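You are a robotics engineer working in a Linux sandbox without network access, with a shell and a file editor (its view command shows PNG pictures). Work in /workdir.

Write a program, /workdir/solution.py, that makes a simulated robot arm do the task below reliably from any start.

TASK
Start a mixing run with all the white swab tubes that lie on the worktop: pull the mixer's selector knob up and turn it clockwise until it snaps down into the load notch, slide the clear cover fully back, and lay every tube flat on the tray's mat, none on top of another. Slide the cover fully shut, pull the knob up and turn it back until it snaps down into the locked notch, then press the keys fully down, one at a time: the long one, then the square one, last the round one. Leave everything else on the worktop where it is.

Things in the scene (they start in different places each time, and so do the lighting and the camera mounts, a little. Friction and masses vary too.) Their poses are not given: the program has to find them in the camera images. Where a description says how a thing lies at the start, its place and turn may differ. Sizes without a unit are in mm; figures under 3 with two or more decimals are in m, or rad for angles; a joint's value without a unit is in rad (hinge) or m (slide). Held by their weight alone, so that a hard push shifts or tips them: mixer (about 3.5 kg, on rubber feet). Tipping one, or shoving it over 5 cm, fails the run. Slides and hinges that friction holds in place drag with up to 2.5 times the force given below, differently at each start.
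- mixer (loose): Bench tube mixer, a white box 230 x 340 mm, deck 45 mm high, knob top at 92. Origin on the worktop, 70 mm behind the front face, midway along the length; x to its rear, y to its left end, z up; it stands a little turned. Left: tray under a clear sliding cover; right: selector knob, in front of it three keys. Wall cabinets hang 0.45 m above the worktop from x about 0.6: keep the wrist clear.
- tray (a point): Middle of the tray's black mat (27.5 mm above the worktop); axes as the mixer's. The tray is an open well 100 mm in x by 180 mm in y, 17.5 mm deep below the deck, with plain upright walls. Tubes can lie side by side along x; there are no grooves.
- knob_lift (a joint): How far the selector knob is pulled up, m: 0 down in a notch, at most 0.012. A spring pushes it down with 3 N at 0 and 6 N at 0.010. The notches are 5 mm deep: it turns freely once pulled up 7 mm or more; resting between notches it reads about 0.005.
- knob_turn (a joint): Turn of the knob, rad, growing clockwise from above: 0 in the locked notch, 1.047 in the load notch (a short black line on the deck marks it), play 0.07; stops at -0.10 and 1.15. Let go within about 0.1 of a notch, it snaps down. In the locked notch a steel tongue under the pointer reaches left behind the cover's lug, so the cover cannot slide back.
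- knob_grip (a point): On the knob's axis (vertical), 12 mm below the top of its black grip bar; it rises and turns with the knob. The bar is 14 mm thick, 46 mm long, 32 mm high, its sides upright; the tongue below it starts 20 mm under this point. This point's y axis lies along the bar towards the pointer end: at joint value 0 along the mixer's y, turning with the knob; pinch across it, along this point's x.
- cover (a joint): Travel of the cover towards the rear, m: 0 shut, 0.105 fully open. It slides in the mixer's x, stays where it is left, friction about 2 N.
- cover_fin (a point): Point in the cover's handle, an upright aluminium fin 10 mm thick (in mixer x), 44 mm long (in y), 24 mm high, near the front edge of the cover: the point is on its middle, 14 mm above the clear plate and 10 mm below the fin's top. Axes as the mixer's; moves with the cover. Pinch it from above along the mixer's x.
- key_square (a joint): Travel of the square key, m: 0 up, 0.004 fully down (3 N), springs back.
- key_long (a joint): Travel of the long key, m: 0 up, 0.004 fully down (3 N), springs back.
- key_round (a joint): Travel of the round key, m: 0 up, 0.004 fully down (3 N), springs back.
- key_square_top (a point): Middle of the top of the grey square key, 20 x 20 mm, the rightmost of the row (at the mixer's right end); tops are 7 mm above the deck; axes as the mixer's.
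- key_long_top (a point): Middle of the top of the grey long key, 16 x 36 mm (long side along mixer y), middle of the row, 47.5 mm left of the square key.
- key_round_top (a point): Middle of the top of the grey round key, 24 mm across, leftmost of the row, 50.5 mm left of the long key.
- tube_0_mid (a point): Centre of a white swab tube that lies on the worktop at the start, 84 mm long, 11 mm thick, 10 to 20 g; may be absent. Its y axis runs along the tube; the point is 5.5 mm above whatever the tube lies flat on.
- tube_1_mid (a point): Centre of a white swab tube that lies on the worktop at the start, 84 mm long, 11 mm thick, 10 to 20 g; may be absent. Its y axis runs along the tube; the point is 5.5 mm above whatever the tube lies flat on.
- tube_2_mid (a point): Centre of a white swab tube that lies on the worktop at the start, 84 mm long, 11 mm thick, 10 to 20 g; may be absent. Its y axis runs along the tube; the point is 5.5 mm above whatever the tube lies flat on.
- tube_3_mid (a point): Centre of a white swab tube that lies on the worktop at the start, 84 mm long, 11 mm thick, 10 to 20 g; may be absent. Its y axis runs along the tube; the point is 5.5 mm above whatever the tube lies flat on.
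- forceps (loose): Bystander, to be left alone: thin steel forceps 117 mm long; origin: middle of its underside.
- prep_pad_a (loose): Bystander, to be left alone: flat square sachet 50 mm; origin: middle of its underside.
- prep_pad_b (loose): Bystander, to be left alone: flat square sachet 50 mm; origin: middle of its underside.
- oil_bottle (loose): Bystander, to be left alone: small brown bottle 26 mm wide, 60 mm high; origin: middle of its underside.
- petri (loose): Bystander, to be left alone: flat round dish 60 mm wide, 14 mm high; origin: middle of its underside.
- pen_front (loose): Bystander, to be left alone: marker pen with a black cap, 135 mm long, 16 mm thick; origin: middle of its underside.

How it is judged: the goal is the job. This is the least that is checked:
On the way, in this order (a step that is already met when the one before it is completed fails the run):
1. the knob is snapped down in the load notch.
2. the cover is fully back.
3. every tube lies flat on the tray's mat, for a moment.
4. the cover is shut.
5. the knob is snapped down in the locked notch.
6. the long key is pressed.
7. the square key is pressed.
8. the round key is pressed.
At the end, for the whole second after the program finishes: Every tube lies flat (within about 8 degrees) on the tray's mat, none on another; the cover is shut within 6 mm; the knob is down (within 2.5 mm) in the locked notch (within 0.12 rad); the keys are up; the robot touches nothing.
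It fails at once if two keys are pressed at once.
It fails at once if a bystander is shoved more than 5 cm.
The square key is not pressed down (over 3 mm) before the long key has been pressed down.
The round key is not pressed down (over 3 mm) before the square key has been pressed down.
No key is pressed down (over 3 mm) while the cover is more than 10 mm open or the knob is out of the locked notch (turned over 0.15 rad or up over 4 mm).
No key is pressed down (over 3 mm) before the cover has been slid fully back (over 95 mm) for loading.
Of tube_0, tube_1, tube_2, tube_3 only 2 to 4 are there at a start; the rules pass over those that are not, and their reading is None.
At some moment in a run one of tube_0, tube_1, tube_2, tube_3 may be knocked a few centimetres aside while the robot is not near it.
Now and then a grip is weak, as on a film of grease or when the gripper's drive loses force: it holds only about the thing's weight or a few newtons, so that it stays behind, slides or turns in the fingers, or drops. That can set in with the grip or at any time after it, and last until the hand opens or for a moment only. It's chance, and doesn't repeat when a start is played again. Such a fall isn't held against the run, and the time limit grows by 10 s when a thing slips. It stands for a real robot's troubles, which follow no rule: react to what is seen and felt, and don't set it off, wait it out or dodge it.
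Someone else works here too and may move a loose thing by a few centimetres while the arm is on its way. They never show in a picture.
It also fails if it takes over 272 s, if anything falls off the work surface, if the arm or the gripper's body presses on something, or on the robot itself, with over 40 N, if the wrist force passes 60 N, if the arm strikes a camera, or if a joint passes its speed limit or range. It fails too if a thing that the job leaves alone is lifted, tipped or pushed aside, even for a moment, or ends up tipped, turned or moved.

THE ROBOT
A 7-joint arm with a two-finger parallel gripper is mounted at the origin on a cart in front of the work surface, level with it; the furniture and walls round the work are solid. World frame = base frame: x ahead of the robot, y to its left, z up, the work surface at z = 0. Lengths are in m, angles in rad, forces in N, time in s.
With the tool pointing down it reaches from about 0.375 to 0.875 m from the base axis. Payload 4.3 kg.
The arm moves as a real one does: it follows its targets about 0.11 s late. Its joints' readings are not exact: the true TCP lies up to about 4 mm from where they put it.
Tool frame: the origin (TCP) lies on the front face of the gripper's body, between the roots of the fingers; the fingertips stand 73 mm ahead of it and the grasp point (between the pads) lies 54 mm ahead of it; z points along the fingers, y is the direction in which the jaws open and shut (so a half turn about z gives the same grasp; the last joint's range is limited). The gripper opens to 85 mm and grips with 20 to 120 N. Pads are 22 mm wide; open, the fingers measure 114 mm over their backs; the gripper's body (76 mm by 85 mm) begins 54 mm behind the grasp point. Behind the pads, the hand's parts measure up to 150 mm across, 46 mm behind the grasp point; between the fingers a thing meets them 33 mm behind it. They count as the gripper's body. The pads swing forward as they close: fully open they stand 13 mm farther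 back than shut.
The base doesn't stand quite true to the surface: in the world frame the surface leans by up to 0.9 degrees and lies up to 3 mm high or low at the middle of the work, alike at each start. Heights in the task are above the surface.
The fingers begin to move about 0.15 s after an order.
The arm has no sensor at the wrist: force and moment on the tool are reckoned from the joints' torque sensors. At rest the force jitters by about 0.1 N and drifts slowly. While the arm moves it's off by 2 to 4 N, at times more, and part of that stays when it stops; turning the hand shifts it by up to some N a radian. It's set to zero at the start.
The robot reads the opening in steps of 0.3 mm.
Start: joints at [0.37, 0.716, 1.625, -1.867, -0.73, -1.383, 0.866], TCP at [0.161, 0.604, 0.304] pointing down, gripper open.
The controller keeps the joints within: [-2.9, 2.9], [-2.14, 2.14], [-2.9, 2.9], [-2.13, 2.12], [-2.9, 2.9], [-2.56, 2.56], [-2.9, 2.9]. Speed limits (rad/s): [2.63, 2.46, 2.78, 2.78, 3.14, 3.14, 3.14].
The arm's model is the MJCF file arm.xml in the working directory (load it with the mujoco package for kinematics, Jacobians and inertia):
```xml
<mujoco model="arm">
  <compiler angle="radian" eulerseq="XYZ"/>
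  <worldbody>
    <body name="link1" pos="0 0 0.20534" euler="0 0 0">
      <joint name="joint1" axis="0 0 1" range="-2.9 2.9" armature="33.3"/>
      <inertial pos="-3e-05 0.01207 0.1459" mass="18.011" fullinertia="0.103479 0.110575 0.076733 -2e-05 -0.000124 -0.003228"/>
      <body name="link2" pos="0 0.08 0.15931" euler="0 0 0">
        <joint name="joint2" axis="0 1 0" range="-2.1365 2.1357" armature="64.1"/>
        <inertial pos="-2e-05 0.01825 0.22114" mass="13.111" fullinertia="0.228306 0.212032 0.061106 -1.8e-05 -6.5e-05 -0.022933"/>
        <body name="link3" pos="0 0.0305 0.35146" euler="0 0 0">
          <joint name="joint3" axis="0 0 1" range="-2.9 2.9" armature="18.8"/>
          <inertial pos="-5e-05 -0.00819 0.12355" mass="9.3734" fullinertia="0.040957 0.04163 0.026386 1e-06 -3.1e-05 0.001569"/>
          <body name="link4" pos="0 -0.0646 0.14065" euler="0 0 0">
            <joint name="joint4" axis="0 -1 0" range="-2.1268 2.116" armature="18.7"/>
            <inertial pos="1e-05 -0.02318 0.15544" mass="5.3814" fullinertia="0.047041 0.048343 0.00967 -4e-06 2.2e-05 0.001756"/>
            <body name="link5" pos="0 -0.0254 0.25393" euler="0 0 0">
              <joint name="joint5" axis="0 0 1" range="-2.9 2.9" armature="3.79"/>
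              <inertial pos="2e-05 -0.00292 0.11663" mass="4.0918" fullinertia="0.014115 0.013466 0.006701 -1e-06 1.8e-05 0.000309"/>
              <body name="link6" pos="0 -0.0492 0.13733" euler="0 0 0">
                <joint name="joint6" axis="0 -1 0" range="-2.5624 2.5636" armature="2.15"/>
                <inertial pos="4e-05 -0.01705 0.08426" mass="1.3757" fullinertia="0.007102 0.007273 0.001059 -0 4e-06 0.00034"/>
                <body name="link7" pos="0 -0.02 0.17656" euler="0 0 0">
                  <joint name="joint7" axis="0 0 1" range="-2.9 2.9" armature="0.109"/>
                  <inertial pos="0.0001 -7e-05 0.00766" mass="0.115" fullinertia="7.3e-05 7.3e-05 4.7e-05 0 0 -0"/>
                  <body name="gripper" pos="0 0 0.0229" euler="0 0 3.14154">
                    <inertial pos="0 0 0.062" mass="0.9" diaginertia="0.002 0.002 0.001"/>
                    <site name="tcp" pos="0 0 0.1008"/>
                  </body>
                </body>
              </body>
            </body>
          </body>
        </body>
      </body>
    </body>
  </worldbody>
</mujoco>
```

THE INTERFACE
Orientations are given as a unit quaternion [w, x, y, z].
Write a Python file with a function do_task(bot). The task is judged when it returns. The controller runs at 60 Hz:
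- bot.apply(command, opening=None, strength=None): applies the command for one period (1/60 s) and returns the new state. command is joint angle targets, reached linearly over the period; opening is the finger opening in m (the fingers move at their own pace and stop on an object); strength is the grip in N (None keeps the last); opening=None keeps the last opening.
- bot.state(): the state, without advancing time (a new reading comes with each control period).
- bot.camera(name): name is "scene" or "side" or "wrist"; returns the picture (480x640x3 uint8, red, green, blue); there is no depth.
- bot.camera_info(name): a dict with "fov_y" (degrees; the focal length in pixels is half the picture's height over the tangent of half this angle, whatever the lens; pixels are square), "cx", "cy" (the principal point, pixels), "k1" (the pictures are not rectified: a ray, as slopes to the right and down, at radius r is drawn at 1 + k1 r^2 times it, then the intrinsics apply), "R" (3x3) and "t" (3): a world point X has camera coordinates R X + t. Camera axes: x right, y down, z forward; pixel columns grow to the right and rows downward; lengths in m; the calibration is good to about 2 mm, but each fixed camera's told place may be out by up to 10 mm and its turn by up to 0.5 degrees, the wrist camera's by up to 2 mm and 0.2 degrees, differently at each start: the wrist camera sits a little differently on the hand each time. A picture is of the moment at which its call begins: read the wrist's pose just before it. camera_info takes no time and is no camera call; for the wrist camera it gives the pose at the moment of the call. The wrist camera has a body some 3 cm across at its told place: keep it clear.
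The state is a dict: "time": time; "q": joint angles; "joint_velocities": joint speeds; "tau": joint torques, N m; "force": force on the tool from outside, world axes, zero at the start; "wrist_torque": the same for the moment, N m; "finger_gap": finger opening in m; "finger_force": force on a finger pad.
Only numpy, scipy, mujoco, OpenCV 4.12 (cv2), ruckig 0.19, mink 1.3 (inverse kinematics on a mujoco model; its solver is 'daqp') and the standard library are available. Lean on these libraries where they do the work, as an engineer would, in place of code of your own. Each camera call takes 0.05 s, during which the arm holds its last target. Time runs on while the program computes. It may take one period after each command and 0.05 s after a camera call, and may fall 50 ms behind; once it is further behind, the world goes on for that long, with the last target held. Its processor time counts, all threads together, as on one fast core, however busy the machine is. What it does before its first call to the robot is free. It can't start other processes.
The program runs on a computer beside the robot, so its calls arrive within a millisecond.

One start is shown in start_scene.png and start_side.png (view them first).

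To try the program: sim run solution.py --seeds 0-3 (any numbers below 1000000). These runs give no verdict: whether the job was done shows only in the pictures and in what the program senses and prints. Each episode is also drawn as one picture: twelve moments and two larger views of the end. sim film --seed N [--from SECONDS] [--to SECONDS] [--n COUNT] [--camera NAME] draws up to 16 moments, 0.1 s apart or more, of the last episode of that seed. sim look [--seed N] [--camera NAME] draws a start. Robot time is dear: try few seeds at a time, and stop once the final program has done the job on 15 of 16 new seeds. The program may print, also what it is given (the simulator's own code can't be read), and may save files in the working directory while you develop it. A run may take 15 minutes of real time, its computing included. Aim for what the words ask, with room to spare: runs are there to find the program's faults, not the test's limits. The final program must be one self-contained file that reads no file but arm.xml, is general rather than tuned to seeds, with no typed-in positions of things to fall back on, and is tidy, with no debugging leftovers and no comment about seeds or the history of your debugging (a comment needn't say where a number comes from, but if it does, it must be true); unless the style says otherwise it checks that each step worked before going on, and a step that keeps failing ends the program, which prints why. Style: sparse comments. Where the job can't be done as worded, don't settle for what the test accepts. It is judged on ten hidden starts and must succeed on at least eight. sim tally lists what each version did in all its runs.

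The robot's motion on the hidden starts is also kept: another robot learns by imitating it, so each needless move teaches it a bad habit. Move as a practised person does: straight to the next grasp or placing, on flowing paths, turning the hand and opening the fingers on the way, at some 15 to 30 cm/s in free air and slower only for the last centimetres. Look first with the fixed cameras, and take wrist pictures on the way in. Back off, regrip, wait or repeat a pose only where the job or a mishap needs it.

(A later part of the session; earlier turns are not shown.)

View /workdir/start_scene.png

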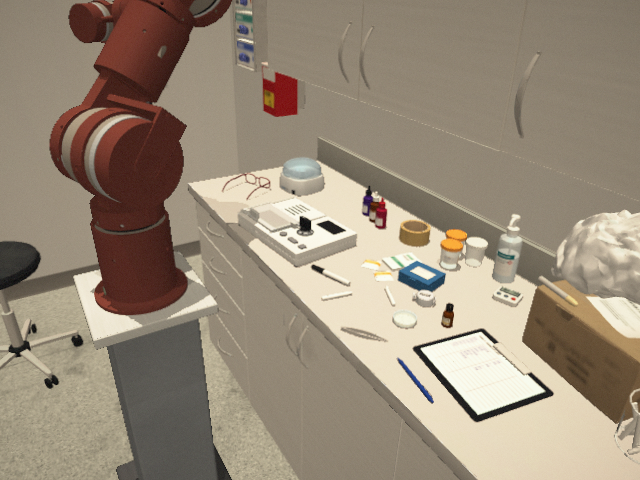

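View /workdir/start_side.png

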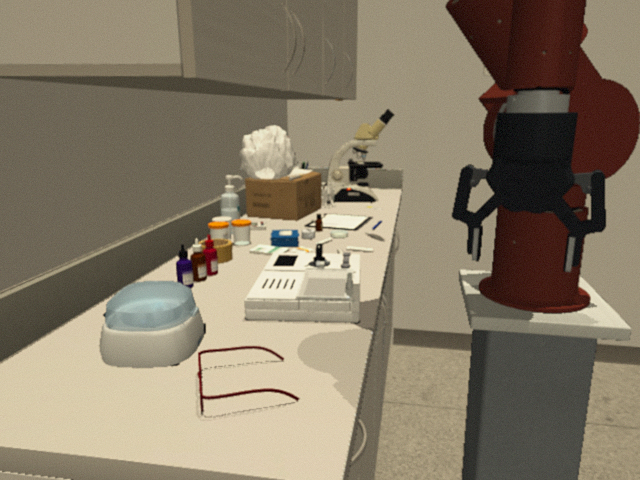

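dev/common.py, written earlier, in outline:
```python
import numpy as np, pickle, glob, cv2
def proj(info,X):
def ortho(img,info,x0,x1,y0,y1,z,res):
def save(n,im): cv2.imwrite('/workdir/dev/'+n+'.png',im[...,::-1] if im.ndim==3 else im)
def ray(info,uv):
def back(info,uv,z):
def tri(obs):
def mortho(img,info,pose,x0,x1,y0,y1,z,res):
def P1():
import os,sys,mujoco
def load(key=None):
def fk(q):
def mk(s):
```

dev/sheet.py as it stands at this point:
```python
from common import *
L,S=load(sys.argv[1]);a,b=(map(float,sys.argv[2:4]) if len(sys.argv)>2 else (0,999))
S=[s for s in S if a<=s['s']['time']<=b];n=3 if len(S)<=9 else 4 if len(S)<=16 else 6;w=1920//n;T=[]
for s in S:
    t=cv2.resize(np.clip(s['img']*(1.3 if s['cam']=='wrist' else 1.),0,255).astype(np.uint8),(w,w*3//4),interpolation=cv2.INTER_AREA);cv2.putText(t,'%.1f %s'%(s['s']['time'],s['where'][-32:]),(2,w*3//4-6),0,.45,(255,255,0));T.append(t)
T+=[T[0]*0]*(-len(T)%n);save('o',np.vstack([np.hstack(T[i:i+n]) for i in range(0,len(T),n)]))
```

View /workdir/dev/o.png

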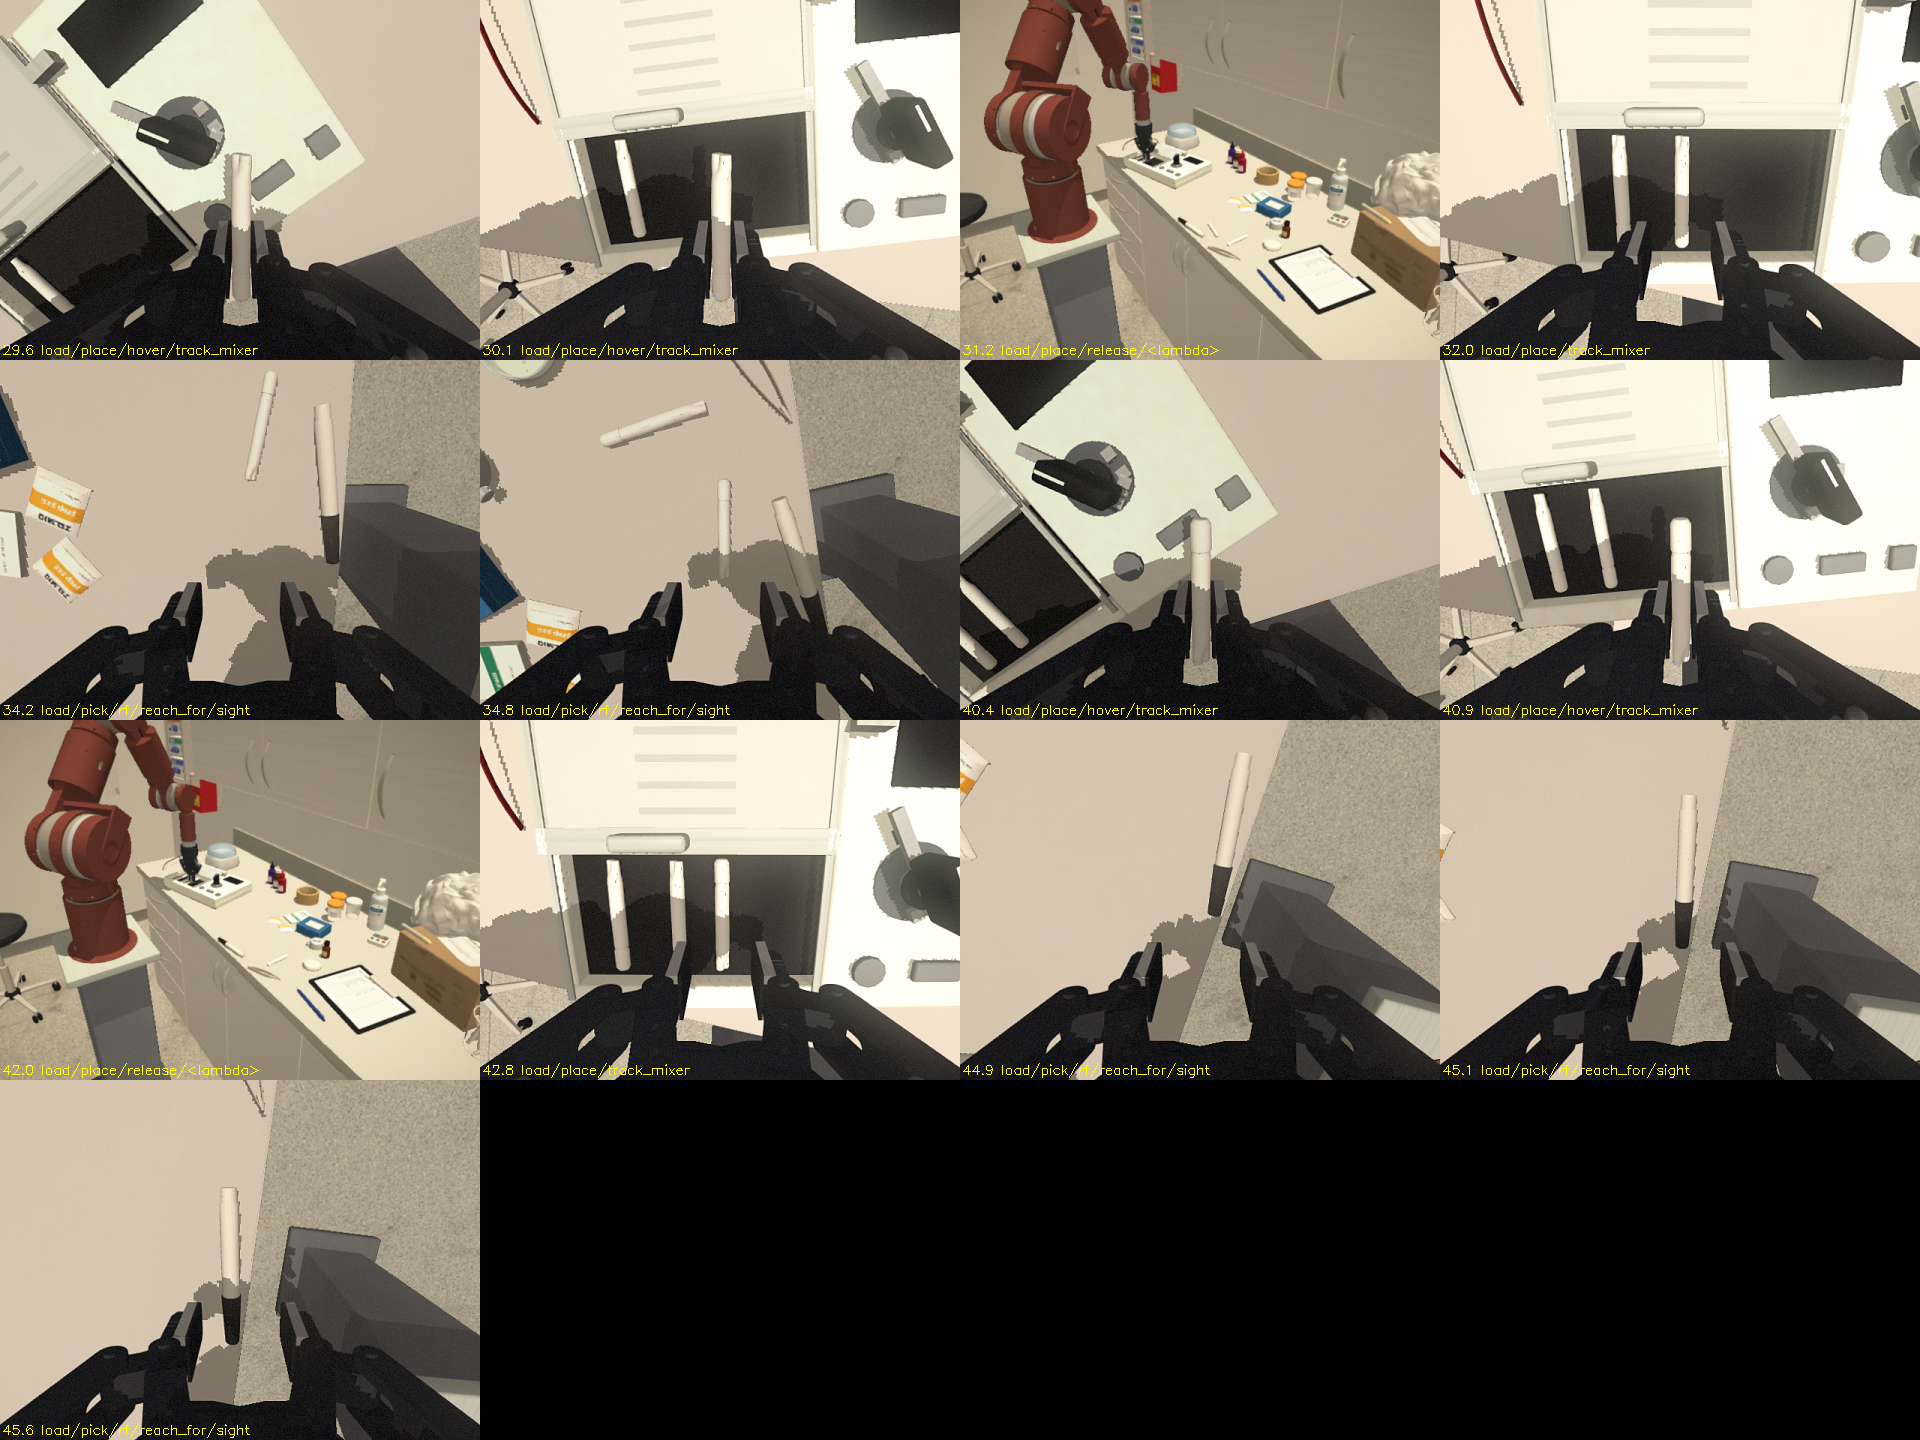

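```bash
cd /workdir/dev && cat > kt.py <<'E'
from common import *
np.set_printoptions(suppress=True,linewidth=200,floatmode='fixed',precision=1,sign=' ')
for key in sys.argv[1:]:
  L,S=load(key)
  for q,o,s,w in [l for l in L if 'turn_knob' in l[3] and l[2]['finger_force']>5][::6]:
    p,R=fk(s['q']);print('%.2f'%s['time'],p*1e3,(fk(q)[0]-p)*1e3,'F',s['force'],'Tz %.2f Tt %.2f yaw %.2f g %.1f'%(s['wrist_torque'][2],s['wrist_torque']@R[:,2],np.arctan2(R[1,0],R[0,0]),s['finger_gap']*1e3),w[-16:])
E
python kt.py 4804404 | tail -50; python kt.py 4898421 4702155; cat m.py n.py
```

```bash
cd /workdir/dev && python sheet.py 4804404 20 75
```

View /workdir/dev/o.png

```text
7.66 [ 587.1    9.6   81.8] [ 0.0 -0.4  3.6] F [-2.5  3.2 -6.0] Tz 0.37 Tt -0.02 yaw 1.57 g 18.0 turn_knob
7.76 [ 586.7    9.5   84.1] [ 0.4 -0.3  3.4] F [ 4.0  5.8 -7.8] Tz 0.38 Tt -0.03 yaw 1.57 g 17.7 turn_knob
7.86 [ 586.5    9.6   86.6] [ 0.6 -0.4  2.5] F [ 8.3  3.6 -8.7] Tz 0.21 Tt -0.07 yaw 1.57 g 17.7 turn_knob
7.96 [ 586.4    9.6   88.3] [ 0.9 -0.4  0.9] F [ 9.5  3.6 -9.2] Tz 0.20 Tt -0.10 yaw 1.57 g 17.7 turn_knob
8.06 [ 586.5    9.6   88.8] [ 0.9 -0.4  0.4] F [ 9.1  4.0 -9.8] Tz 0.24 Tt -0.11 yaw 1.56 g 17.7 turn_knob
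8.16 [ 587.2    9.0   89.1] [ 0.3  0.3  0.2] F [-2.8 15.0 -9.6] Tz 1.04 Tt -0.04 yaw 1.53 g 17.7 turn_knob/brake
8.26 [ 587.6    8.3   89.0] [-0.1  1.3  0.2] F [ 0.3 15.9 -8.7] Tz 1.04 Tt -0.12 yaw 1.49 g 17.7 turn_knob/brake
8.36 [ 587.5    8.8   88.8] [ 0.0  1.0  0.4] F [ 2.6  8.6 -8.1] Tz 0.57 Tt -0.10 yaw 1.46 g 17.7 turn_knob/brake
8.46 [ 586.8    9.6   88.6] [ 0.7  0.3  0.6] F [10.4 -5.8 -8.1] Tz -0.25 Tt -0.16 yaw 1.44 g 17.4 nob/release/wait
10.38 [ 587.3    8.7   80.4] [ 0.0  0.0  0.4] F [ 11.9   1.8  11.8] Tz 0.07 Tt -0.16 yaw 1.44 g 19.3 n_knob/grip/wait
10.47 [ 587.5    8.7   80.4] [-0.1  0.1  0.8] F [ 0.9  1.3  9.2] Tz 0.17 Tt -0.10 yaw 1.44 g 18.4 turn_knob
10.57 [ 587.6    8.7   80.6] [-0.2  0.1  1.8] F [-0.2  0.7  4.6] Tz 0.16 Tt -0.08 yaw 1.44 g 18.4 turn_knob
10.68 [ 587.8    8.6   81.4] [-0.4  0.2  1.9] F [-3.6  0.7 -5.5] Tz 0.16 Tt 0.03 yaw 1.44 g 18.4 turn_knob
10.78 [ 587.2    8.6   82.3] [ 0.2  0.2  2.2] F [ 6.2  0.9 -6.7] Tz -0.02 Tt 0.06 yaw 1.45 g 18.4 turn_knob
10.88 [ 586.9    8.6   83.7] [ 0.6  0.1  1.1] F [11.6 -0.6 -7.3] Tz -0.14 Tt 0.00 yaw 1.44 g 18.4 turn_knob
10.97 [ 587.1    8.5   84.5] [ 0.6  0.2  0.2] F [ 8.5  1.1 -7.8] Tz 0.01 Tt -0.00 yaw 1.44 g 18.4 turn_knob
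11.07 [ 588.1    7.3   85.0] [-0.4  1.5 -0.3] F [-8.1 18.3 -7.6] Tz 1.11 Tt 0.10 yaw 1.41 g 18.4 turn_knob/brake
11.18 [ 588.5    4.9   85.1] [-0.8  4.3 -0.4] F [ 1.8 15.4 -6.9] Tz 0.83 Tt 0.03 yaw 1.37 g 18.4 turn_knob/brake
11.28 [ 588.2    5.0   84.8] [-0.5  4.4 -0.1] F [ 6.3  4.7 -6.5] Tz 0.21 Tt 0.02 yaw 1.34 g 18.4 turn_knob/brake
11.38 [ 587.3    5.8   84.5] [ 0.4  3.5  0.2] F [ 8.3 -2.5 -5.9] Tz -0.14 Tt -0.01 yaw 1.33 g 18.0 nob/release/wait
13.16 [ 587.4    4.6   80.1] [ 0.5  1.1  0.8] F [11.3 -0.9 12.1] Tz 0.00 Tt -0.15 yaw 1.30 g 19.3 n_knob/grip/wait
13.26 [ 587.6    4.7   80.3] [ 0.2  1.0  1.0] F [ 0.5 -0.7  5.7] Tz -0.00 Tt 0.00 yaw 1.30 g 18.4 turn_knob
13.36 [ 587.7    4.7   80.7] [ 0.1  1.1  1.7] F [-1.9 -2.0 -2.0] Tz -0.06 Tt 0.03 yaw 1.30 g 18.4 turn_knob
13.46 [ 587.9    4.8   81.8] [-0.2  1.0  1.4] F [-5.5 -4.7 -6.0] Tz -0.17 Tt 0.05 yaw 1.30 g 18.4 turn_knob
13.56 [ 587.8    5.2   82.9] [-0.0  0.5  1.6] F [ -2.0 -12.3  -6.8] Tz -0.55 Tt -0.01 yaw 1.30 g 18.4 turn_knob
13.66 [ 587.8    5.5   84.0] [-0.0 -0.1  0.5] F [ -1.2 -11.9  -7.0] Tz -0.51 Tt -0.03 yaw 1.30 g 18.4 turn_knob
13.76 [ 587.9    5.8   84.6] [-0.1 -0.5 -0.0] F [ -2.7 -10.5  -7.5] Tz -0.41 Tt -0.03 yaw 1.30 g 18.4 turn_knob
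13.86 [ 588.3    5.8   84.9] [-0.4 -0.8 -0.3] F [-6.6 -8.5 -8.0] Tz -0.28 Tt -0.02 yaw 1.28 g 18.4 turn_knob
13.96 [ 588.9    5.6   86.1] [-1.0 -0.6 -1.4] F [-9.3  0.7 -8.4] Tz 0.19 Tt -0.01 yaw 1.23 g 18.4 turn_knob/brake
14.06 [ 588.6    5.4   86.8] [-0.8 -0.3 -2.1] F [-6.8  5.4 -7.7] Tz 0.39 Tt 0.00 yaw 1.17 g 18.4 turn_knob/brake
14.16 [ 588.2    5.6   86.7] [-0.3 -0.6 -2.0] F [ 0.6  2.4 -8.0] Tz 0.21 Tt 0.01 yaw 1.12 g 18.4 turn_knob/brake
14.26 [ 587.7    6.2   86.2] [ 0.2 -1.1 -1.5] F [ 8.6 -5.9 -8.2] Tz -0.16 Tt -0.04 yaw 1.10 g 18.0 nob/release/wait
16.02 [ 588.3    6.9   80.3] [ 0.5  0.3  0.6] F [ 9.6 -2.0 11.1] Tz -0.04 Tt -0.06 yaw 1.10 g 19.3 n_knob/grip/wait
16.12 [ 588.6    7.0   80.6] [ 0.2  0.2  0.8] F [-1.2 -3.1  4.2] Tz -0.16 Tt 0.01 yaw 1.10 g 18.0 turn_knob
16.23 [ 588.7    7.0   81.0] [-0.0  0.2  1.5] F [-5.6 -6.1 -4.0] Tz -0.35 Tt 0.05 yaw 1.10 g 18.0 turn_knob
16.32 [ 589.3    7.5   82.3] [-0.7 -0.3  1.3] F [-8.5 -7.9 -6.0] Tz -0.44 Tt 0.07 yaw 1.10 g 18.0 turn_knob
16.43 [ 589.4    7.5   83.4] [-0.9 -0.5  1.4] F [-9.9 -8.4 -6.3] Tz -0.49 Tt 0.09 yaw 1.11 g 18.0 turn_knob
16.52 [ 589.4    7.5   84.6] [-1.1 -0.5  0.4] F [-10.2  -6.7  -6.8] Tz -0.37 Tt 0.07 yaw 1.11 g 18.0 turn_knob
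16.62 [ 589.5    7.5   85.2] [-1.3 -0.6 -0.2] F [-10.1  -6.7  -7.3] Tz -0.35 Tt 0.05 yaw 1.11 g 18.0 turn_knob
16.73 [ 589.5    7.7   85.5] [-1.4 -0.9 -0.5] F [-8.5 -9.8 -7.7] Tz -0.46 Tt -0.02 yaw 1.08 g 18.0 turn_knob
16.82 [ 590.5    7.4   87.0] [-2.4 -0.6 -1.9] F [-11.6   0.1  -8.3] Tz -0.04 Tt 0.07 yaw 1.03 g 18.0 turn_knob
16.93 [ 591.2    7.4   88.0] [-3.1 -0.6 -2.8] F [-11.3   0.0  -8.9] Tz -0.11 Tt 0.10 yaw 0.97 g 18.0 turn_knob
17.02 [ 591.0    7.5   88.0] [-2.8 -0.7 -2.7] F [-8.3 -0.1 -8.8] Tz -0.14 Tt 0.09 yaw 0.88 g 18.0 turn_knob
17.12 [ 590.6    7.8   87.6] [-2.3 -0.9 -2.3] F [-4.4 -3.6 -8.3] Tz -0.33 Tt 0.10 yaw 0.79 g 18.0 turn_knob
17.23 [ 590.4    8.1   87.3] [-2.0 -1.2 -1.9] F [-0.7 -9.0 -8.3] Tz -0.45 Tt 0.02 yaw 0.72 g 18.4 turn_knob
17.32 [ 590.2    8.3   87.0] [-1.8 -1.5 -1.7] F [  0.2 -10.9  -7.8] Tz -0.58 Tt 0.05 yaw 0.66 g 18.4 turn_knob
17.43 [ 590.2    8.3   86.9] [-1.7 -1.7 -2.2] F [ -0.4 -10.8  -8.0] Tz -0.55 Tt 0.02 yaw 0.64 g 18.4 turn_knob
17.52 [ 590.3    8.1   86.6] [-1.8 -1.6 -2.7] F [-2.0 -5.0 -7.8] Tz -0.31 Tt 0.03 yaw 0.62 g 18.4 turn_knob
17.62 [ 590.0    7.6   85.8] [-1.5 -1.1 -2.5] F [ 2.9  3.3 -7.3] Tz 0.21 Tt 0.11 yaw 0.62 g 18.4 nob/release/wait
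17.73 [ 589.9    7.6   84.9] [-1.3 -1.1 -2.5] F [11.5 -2.4 -6.7] Tz 0.19 Tt 0.02 yaw 0.62 g 19.6 nob/release/wait
3.89 [ 524.6  129.3   79.1] [ 0.8  0.2  0.9] F [  4.8   3.9  12.3] Tz -0.14 Tt 0.14 yaw 1.84 g 14.5 n_knob/grip/wait
3.99 [ 524.8  129.4   79.4] [ 0.6  0.2  1.3] F [ 0.9  2.9 -2.1] Tz -0.10 Tt 0.11 yaw 1.84 g 14.5 turn_knob
4.09 [ 525.0  129.4   79.9] [ 0.4  0.2  2.6] F [-3.4  2.7 -5.1] Tz -0.08 Tt 0.12 yaw 1.84 g 14.5 turn_knob
4.19 [ 525.1  129.4   81.4] [ 0.2  0.2  3.4] F [-5.1  2.4 -5.8] Tz -0.07 Tt 0.13 yaw 1.84 g 14.5 turn_knob
4.29 [ 524.9  129.3   83.7] [ 0.5  0.3  3.1] F [-0.2  5.1 -7.0] Tz -0.04 Tt 0.09 yaw 1.84 g 14.5 turn_knob
4.39 [ 524.4  129.2   86.0] [ 1.0  0.4  2.5] F [ 7.8  5.1 -8.6] Tz -0.07 Tt 0.02 yaw 1.84 g 14.5 turn_knob
4.49 [ 524.5  129.3   87.9] [ 1.0  0.3  0.6] F [ 6.2  4.1 -9.1] Tz -0.07 Tt 0.03 yaw 1.84 g 14.5 turn_knob
4.59 [ 524.5  129.2   88.4] [ 1.0  0.4  0.1] F [ 5.8  4.2 -9.7] Tz -0.04 Tt 0.01 yaw 1.84 g 14.5 turn_knob
4.69 [ 524.6  129.2   88.4] [ 1.0  0.4  0.1] F [ 5.9  3.8 -9.1] Tz -0.03 Tt -0.01 yaw 1.81 g 14.5 turn_knob
4.79 [ 524.9  128.7   88.5] [ 0.6  1.0 -0.0] F [ 0.3 14.1 -8.1] Tz 0.17 Tt 0.05 yaw 1.76 g 14.5 turn_knob
4.89 [ 525.4  128.2   88.9] [ 0.2  1.7 -0.4] F [-4.9 11.5 -6.8] Tz 0.20 Tt 0.05 yaw 1.69 g 14.5 turn_knob
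4.99 [ 525.9  128.4   89.6] [-0.4  1.6 -1.0] F [-9.1  4.5 -7.8] Tz 0.12 Tt 0.03 yaw 1.60 g 14.5 turn_knob
5.09 [ 526.6  128.7   90.4] [-1.3  1.3 -1.9] F [-9.2 -1.2 -7.4] Tz 0.05 Tt -0.04 yaw 1.50 g 14.5 turn_knob
5.19 [ 527.6  129.3   91.2] [-2.3  0.7 -2.6] F [-7.9 -3.7 -6.6] Tz 0.00 Tt -0.07 yaw 1.39 g 14.5 turn_knob
5.29 [ 528.2  129.8   91.5] [-3.0  0.3 -3.0] F [ -6.3  -4.0 -11.0] Tz 0.02 Tt -0.10 yaw 1.29 g 14.5 turn_knob
5.39 [ 528.3  129.9   91.4] [-3.1  0.1 -2.9] F [-4.9 -6.2 -7.0] Tz -0.04 Tt -0.08 yaw 1.18 g 14.5 turn_knob
5.49 [ 528.2  129.9   91.3] [-3.1 -0.0 -2.8] F [-5.0 -6.9 -7.4] Tz -0.03 Tt -0.11 yaw 1.08 g 14.5 turn_knob
5.59 [ 528.2  130.0   91.3] [-3.1 -0.1 -2.8] F [-5.8 -6.9 -7.5] Tz -0.03 Tt -0.13 yaw 0.98 g 14.5 turn_knob
5.69 [ 528.2  130.0   91.3] [-3.1 -0.2 -2.8] F [-5.8 -7.8 -7.4] Tz -0.01 Tt -0.16 yaw 0.89 g 14.5 turn_knob
5.79 [ 528.1  130.1   91.2] [-3.0 -0.4 -2.7] F [ -4.7 -10.2  -7.0] Tz -0.14 Tt -0.06 yaw 0.83 g 14.5 turn_knob
5.89 [ 528.1  130.1   91.2] [-3.0 -0.6 -3.1] F [-5.0 -9.9 -7.4] Tz -0.12 Tt -0.08 yaw 0.80 g 14.5 turn_knob
5.99 [ 528.0  130.0   90.9] [-2.9 -0.5 -3.7] F [-4.5 -7.1 -6.8] Tz -0.03 Tt -0.10 yaw 0.79 g 14.5 turn_knob
6.09 [ 527.8  129.7   90.2] [-2.7 -0.3 -3.5] F [ 1.3 -2.6 -6.5] Tz 0.10 Tt -0.09 yaw 0.78 g 14.5 nob/release/wait
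6.19 [ 527.6  129.7   89.4] [-2.5 -0.3 -3.8] F [ 3.5 -1.5 -6.1] Tz 0.15 Tt -0.10 yaw 0.78 g 14.5 nob/release/wait
4.15 [ 519.5   38.8   79.6] [-1.0 -1.2  0.1] F [-14.4  -0.6   3.7] Tz 0.07 Tt 0.05 yaw 1.63 g 16.7 n_knob/grip/wait
4.25 [ 519.1   38.8   79.5] [-0.6 -1.2  0.7] F [-11.8  -2.3  14.3] Tz 0.05 Tt 0.03 yaw 1.63 g 14.5 turn_knob
4.35 [ 519.2   38.8   79.7] [-0.9 -1.2  2.3] F [-13.3  -3.2   3.0] Tz 0.07 Tt 0.01 yaw 1.63 g 14.5 turn_knob
4.45 [ 519.7   38.9   80.8] [-1.7 -1.4  3.4] F [-12.4  -2.6  -5.5] Tz 0.08 Tt -0.00 yaw 1.63 g 14.5 turn_knob
4.55 [ 519.4   38.8   82.9] [-1.6 -1.2  3.7] F [-6.6  0.1 -6.0] Tz 0.05 Tt 0.01 yaw 1.63 g 14.5 turn_knob
4.65 [ 519.2   38.5   85.4] [-1.4 -1.0  3.0] F [-2.4  4.7 -7.4] Tz 0.09 Tt 0.00 yaw 1.63 g 14.2 turn_knob
4.75 [ 518.9   38.4   87.7] [-1.1 -0.8  1.1] F [ 3.2  7.4 -8.0] Tz 0.08 Tt 0.02 yaw 1.63 g 14.2 turn_knob
4.85 [ 519.0   38.4   88.7] [-1.2 -0.7  0.1] F [ 1.2  6.6 -8.6] Tz 0.12 Tt -0.01 yaw 1.63 g 14.2 turn_knob
4.95 [ 519.0   38.5   88.8] [-1.2 -0.7  0.0] F [ 2.1  5.1 -9.2] Tz 0.10 Tt -0.04 yaw 1.61 g 14.2 turn_knob
5.05 [ 519.1   38.6   88.9] [-1.3 -0.9 -0.1] F [ 1.5  1.5 -8.5] Tz 0.06 Tt -0.05 yaw 1.57 g 14.2 turn_knob
5.15 [ 519.7   38.5   89.3] [-1.9 -0.8 -0.5] F [-6.7  3.7 -8.3] Tz 0.18 Tt -0.06 yaw 1.51 g 14.2 turn_knob
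5.25 [ 519.6   38.6   89.5] [-1.9 -0.9 -0.7] F [-2.4  0.7 -8.0] Tz 0.14 Tt -0.11 yaw 1.42 g 14.2 turn_knob
5.35 [ 519.3   38.7   89.6] [-1.5 -1.0 -0.8] F [ 6.6  1.9 -8.4] Tz 0.05 Tt -0.06 yaw 1.32 g 13.8 turn_knob
5.45 [ 519.6   38.8   89.8] [-1.8 -1.1 -1.0] F [ 5.0 -1.3 -7.9] Tz 0.06 Tt -0.09 yaw 1.21 g 13.8 turn_knob
5.55 [ 519.6   38.8   89.9] [-1.8 -1.1 -1.1] F [ 6.9 -1.0 -8.3] Tz 0.02 Tt -0.04 yaw 1.11 g 13.8 turn_knob
5.65 [ 519.8   38.7   90.1] [-1.9 -1.0 -1.3] F [ 6.4 -0.8 -8.8] Tz 0.04 Tt -0.04 yaw 1.00 g 13.8 turn_knob
5.75 [ 519.9   38.6   90.4] [-1.9 -0.9 -1.6] F [ 7.9 -0.6 -8.4] Tz 0.02 Tt -0.00 yaw 0.90 g 13.8 turn_knob
5.85 [ 520.0   38.5   90.6] [-2.0 -0.8 -1.8] F [ 7.4  1.3 -9.4] Tz 0.02 Tt 0.04 yaw 0.79 g 13.8 turn_knob
5.95 [ 520.0   38.4   90.9] [-2.0 -0.7 -2.1] F [ 7.9  0.1 -9.5] Tz 0.00 Tt 0.05 yaw 0.70 g 13.8 turn_knob
6.05 [ 520.1   38.3   91.1] [-1.9 -0.6 -2.3] F [ 6.8  1.3 -9.2] Tz 0.03 Tt 0.05 yaw 0.64 g 13.8 turn_knob
6.15 [ 520.2   38.2   91.3] [-1.9 -0.5 -2.7] F [  6.9   2.9 -10.0] Tz 0.02 Tt 0.09 yaw 0.60 g 13.8 turn_knob
6.25 [ 520.2   38.1   91.2] [-2.0 -0.4 -3.7] F [ 5.5  4.1 -9.8] Tz 0.02 Tt 0.09 yaw 0.58 g 13.8 turn_knob
6.35 [ 520.2   38.1   90.5] [-2.0 -0.4 -3.5] F [ 5.7  5.0 -8.9] Tz 0.02 Tt 0.12 yaw 0.58 g 13.8 nob/release/wait
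6.45 [ 520.2   38.1   89.7] [-2.0 -0.4 -3.9] F [ 5.6  5.2 -8.1] Tz 0.02 Tt 0.12 yaw 0.58 g 13.8 nob/release/wait
57.70 [ 519.3   38.1   78.9] [ 0.6 -0.1  0.6] F [ 1.3 -2.0 -3.0] Tz -0.10 Tt 0.11 yaw 0.55 g 13.8 n_knob/grip/wait
57.80 [ 519.4   38.0   79.2] [ 0.5 -0.0  1.9] F [-0.9 -1.7 -3.2] Tz -0.09 Tt 0.09 yaw 0.55 g 13.8 turn_knob
57.90 [ 519.8   38.1   80.1] [ 0.1 -0.1  2.9] F [-8.6 -3.2 -4.3] Tz -0.20 Tt 0.09 yaw 0.55 g 13.8 turn_knob
58.00 [ 519.5   38.0   82.0] [ 0.3  0.0  3.4] F [-2.8  0.2 -6.1] Tz -0.16 Tt 0.16 yaw 0.55 g 13.8 turn_knob
58.10 [ 519.5   37.9   84.4] [ 0.4  0.2  2.9] F [-0.7  2.5 -6.9] Tz -0.13 Tt 0.19 yaw 0.55 g 13.8 turn_knob
58.20 [ 519.0   37.7   86.5] [ 0.8  0.3  1.7] F [ 6.9  6.0 -7.3] Tz 0.07 Tt 0.14 yaw 0.55 g 13.8 turn_knob
58.30 [ 519.1   37.6   87.7] [ 0.8  0.4  0.5] F [ 5.3  6.2 -7.6] Tz 0.06 Tt 0.13 yaw 0.55 g 13.8 turn_knob
58.40 [ 519.1   37.8   87.8] [ 0.9  0.3  0.4] F [ 6.4  3.7 -7.8] Tz 0.02 Tt 0.14 yaw 0.56 g 13.8 turn_knob
58.50 [ 519.0   38.4   87.8] [ 1.0 -0.4  0.4] F [ 9.1 -8.7 -7.4] Tz -0.17 Tt 0.14 yaw 0.60 g 13.8 turn_knob
58.60 [ 518.7   38.9   87.6] [ 1.4 -1.0  0.6] F [  9.1 -10.0  -7.8] Tz -0.18 Tt 0.12 yaw 0.65 g 13.8 turn_knob
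58.70 [ 518.6   38.8   87.3] [ 1.6 -1.0  0.8] F [ 7.6 -6.0 -7.4] Tz -0.15 Tt 0.13 yaw 0.74 g 13.8 turn_knob
58.80 [ 518.7   38.5   87.3] [ 1.5 -0.7  0.9] F [ 7.0  0.1 -7.8] Tz -0.12 Tt 0.19 yaw 0.83 g 13.8 turn_knob
58.90 [ 518.8   38.3   87.4] [ 1.5 -0.5  0.8] F [ 3.9  3.5 -8.4] Tz -0.03 Tt 0.13 yaw 0.94 g 13.8 turn_knob
59.00 [ 518.8   38.3   87.4] [ 1.5 -0.4  0.7] F [ 4.0  2.6 -7.7] Tz -0.01 Tt 0.09 yaw 1.04 g 13.8 turn_knob
59.10 [ 518.7   38.2   87.4] [ 1.5 -0.4  0.8] F [ 4.2  1.5 -7.9] Tz 0.00 Tt 0.05 yaw 1.15 g 13.8 turn_knob
59.20 [ 518.7   38.2   87.4] [ 1.5 -0.4  0.8] F [ 4.0  2.1 -7.6] Tz -0.02 Tt 0.07 yaw 1.25 g 13.8 turn_knob
59.30 [ 518.7   38.1   87.4] [ 1.6 -0.3  0.8] F [ 3.7  2.5 -8.2] Tz -0.04 Tt 0.09 yaw 1.36 g 13.8 turn_knob
59.40 [ 518.6   38.1   87.4] [ 1.6 -0.2  0.8] F [ 4.1  2.8 -7.5] Tz -0.07 Tt 0.12 yaw 1.46 g 13.8 turn_knob
59.50 [ 518.6   38.0   87.4] [ 1.6 -0.2  0.8] F [ 3.0  3.4 -7.7] Tz -0.05 Tt 0.11 yaw 1.54 g 13.8 turn_knob
59.60 [ 518.6   37.9   87.4] [ 1.6 -0.1  0.8] F [ 1.8  4.6 -6.7] Tz -0.04 Tt 0.13 yaw 1.59 g 13.8 turn_knob
59.70 [ 518.6   37.9   87.4] [ 1.7 -0.0  0.1] F [ 2.3  5.0 -7.9] Tz -0.03 Tt 0.12 yaw 1.62 g 13.8 turn_knob
59.80 [ 518.8   37.9   87.5] [ 1.5 -0.1 -0.7] F [-2.2  3.7 -7.7] Tz 0.00 Tt 0.11 yaw 1.63 g 13.8 turn_knob
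59.90 [ 519.0   37.8   87.6] [ 1.2  0.0 -1.4] F [-6.5  5.1 -7.5] Tz 0.06 Tt 0.12 yaw 1.63 g 13.8 nob/release/wait
60.00 [ 519.1   37.7   87.5] [ 1.1  0.2 -2.3] F [ 1.0  5.7 -7.7] Tz 0.02 Tt 0.06 yaw 1.63 g 15.5 nob/release/wait
from common import *
import sys,time;sys.path.insert(0,'..')
from solution import *
S=pickle.load(open('scenes.pkl','rb'));ims=[]
for n,(a,b) in enumerate(S):
    v=View(a,b);t=time.time();j=Job.__new__(Job);j.waiting=[];j.not_tubes=[]
    j.mixer,sc=search_mixer(v,Frame(np.array([.52,.1,0]),0.),.21,.5);t1=time.time();j.note(v);T=j.waiting;t2=time.time()
    o=ortho(a,b,.33,.73,-.57,.37,0.006,.003);px=lambda x:(int((.37-x[1])/.003),int((.73-x[0])/.003))
    for t_ in T: cv2.line(o,px(t_.spine()[0]),px(t_.spine()[-1]),(255,0,0))
    for e in j.mixer.world(DECK_EDGES[::3,:3]): cv2.circle(o,px(back(b,proj(b,e),.006)),0,(0,200,0))
    cv2.putText(o,'%d %.2f %d'%(n,sc,len(T)),(0,10),0,.4,(255,0,0));ims.append(o)
    print(j.mixer.p[:2].round(2),round(j.mixer.yaw,2),end=';')
print(t1-t,t2-t1)
save('o',np.vstack([np.hstack(ims[i:i+6]) for i in range(0,48,6)]))
from common import *
import solution as X,sys
S=pickle.load(open('scenes.pkl','rb'));T=[]
of=X.fit_tube
def tr(f,e,a):
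    if f.f_code.co_name=='fit_tube':
        def loc(f,e,a):
            if e=='return':tr.last=(f.f_lineno,f.f_locals['rgb'],a)
            return loc
        return loc
def ft(v,t,w):
    sys.settrace(tr);r=of(v,t,w);sys.settrace(None);im=cv2.resize(tr.last[1],None,fx=1.5,fy=1.5);cv2.putText(im,'%d L%d %s'%(n,tr.last[0],'OK' if r else ''),(0,10),0,.4,(255,0,0));T.append(im);return r
X.fit_tube=ft
for n in map(int,sys.argv[1:]):
    v=X.View(*S[n]);j=X.Job.__new__(X.Job);j.waiting=[];j.not_tubes=[];j.mixer,sc=X.search_mixer(v,X.Frame(np.array([.52,.1,0]),0.),.21,.5);j.note(v)
T+=[T[0]*0]*(-len(T)%7);save('o',np.vstack([np.hstack(T[i:i+7]) for i in range(0,len(T),7)]))
```

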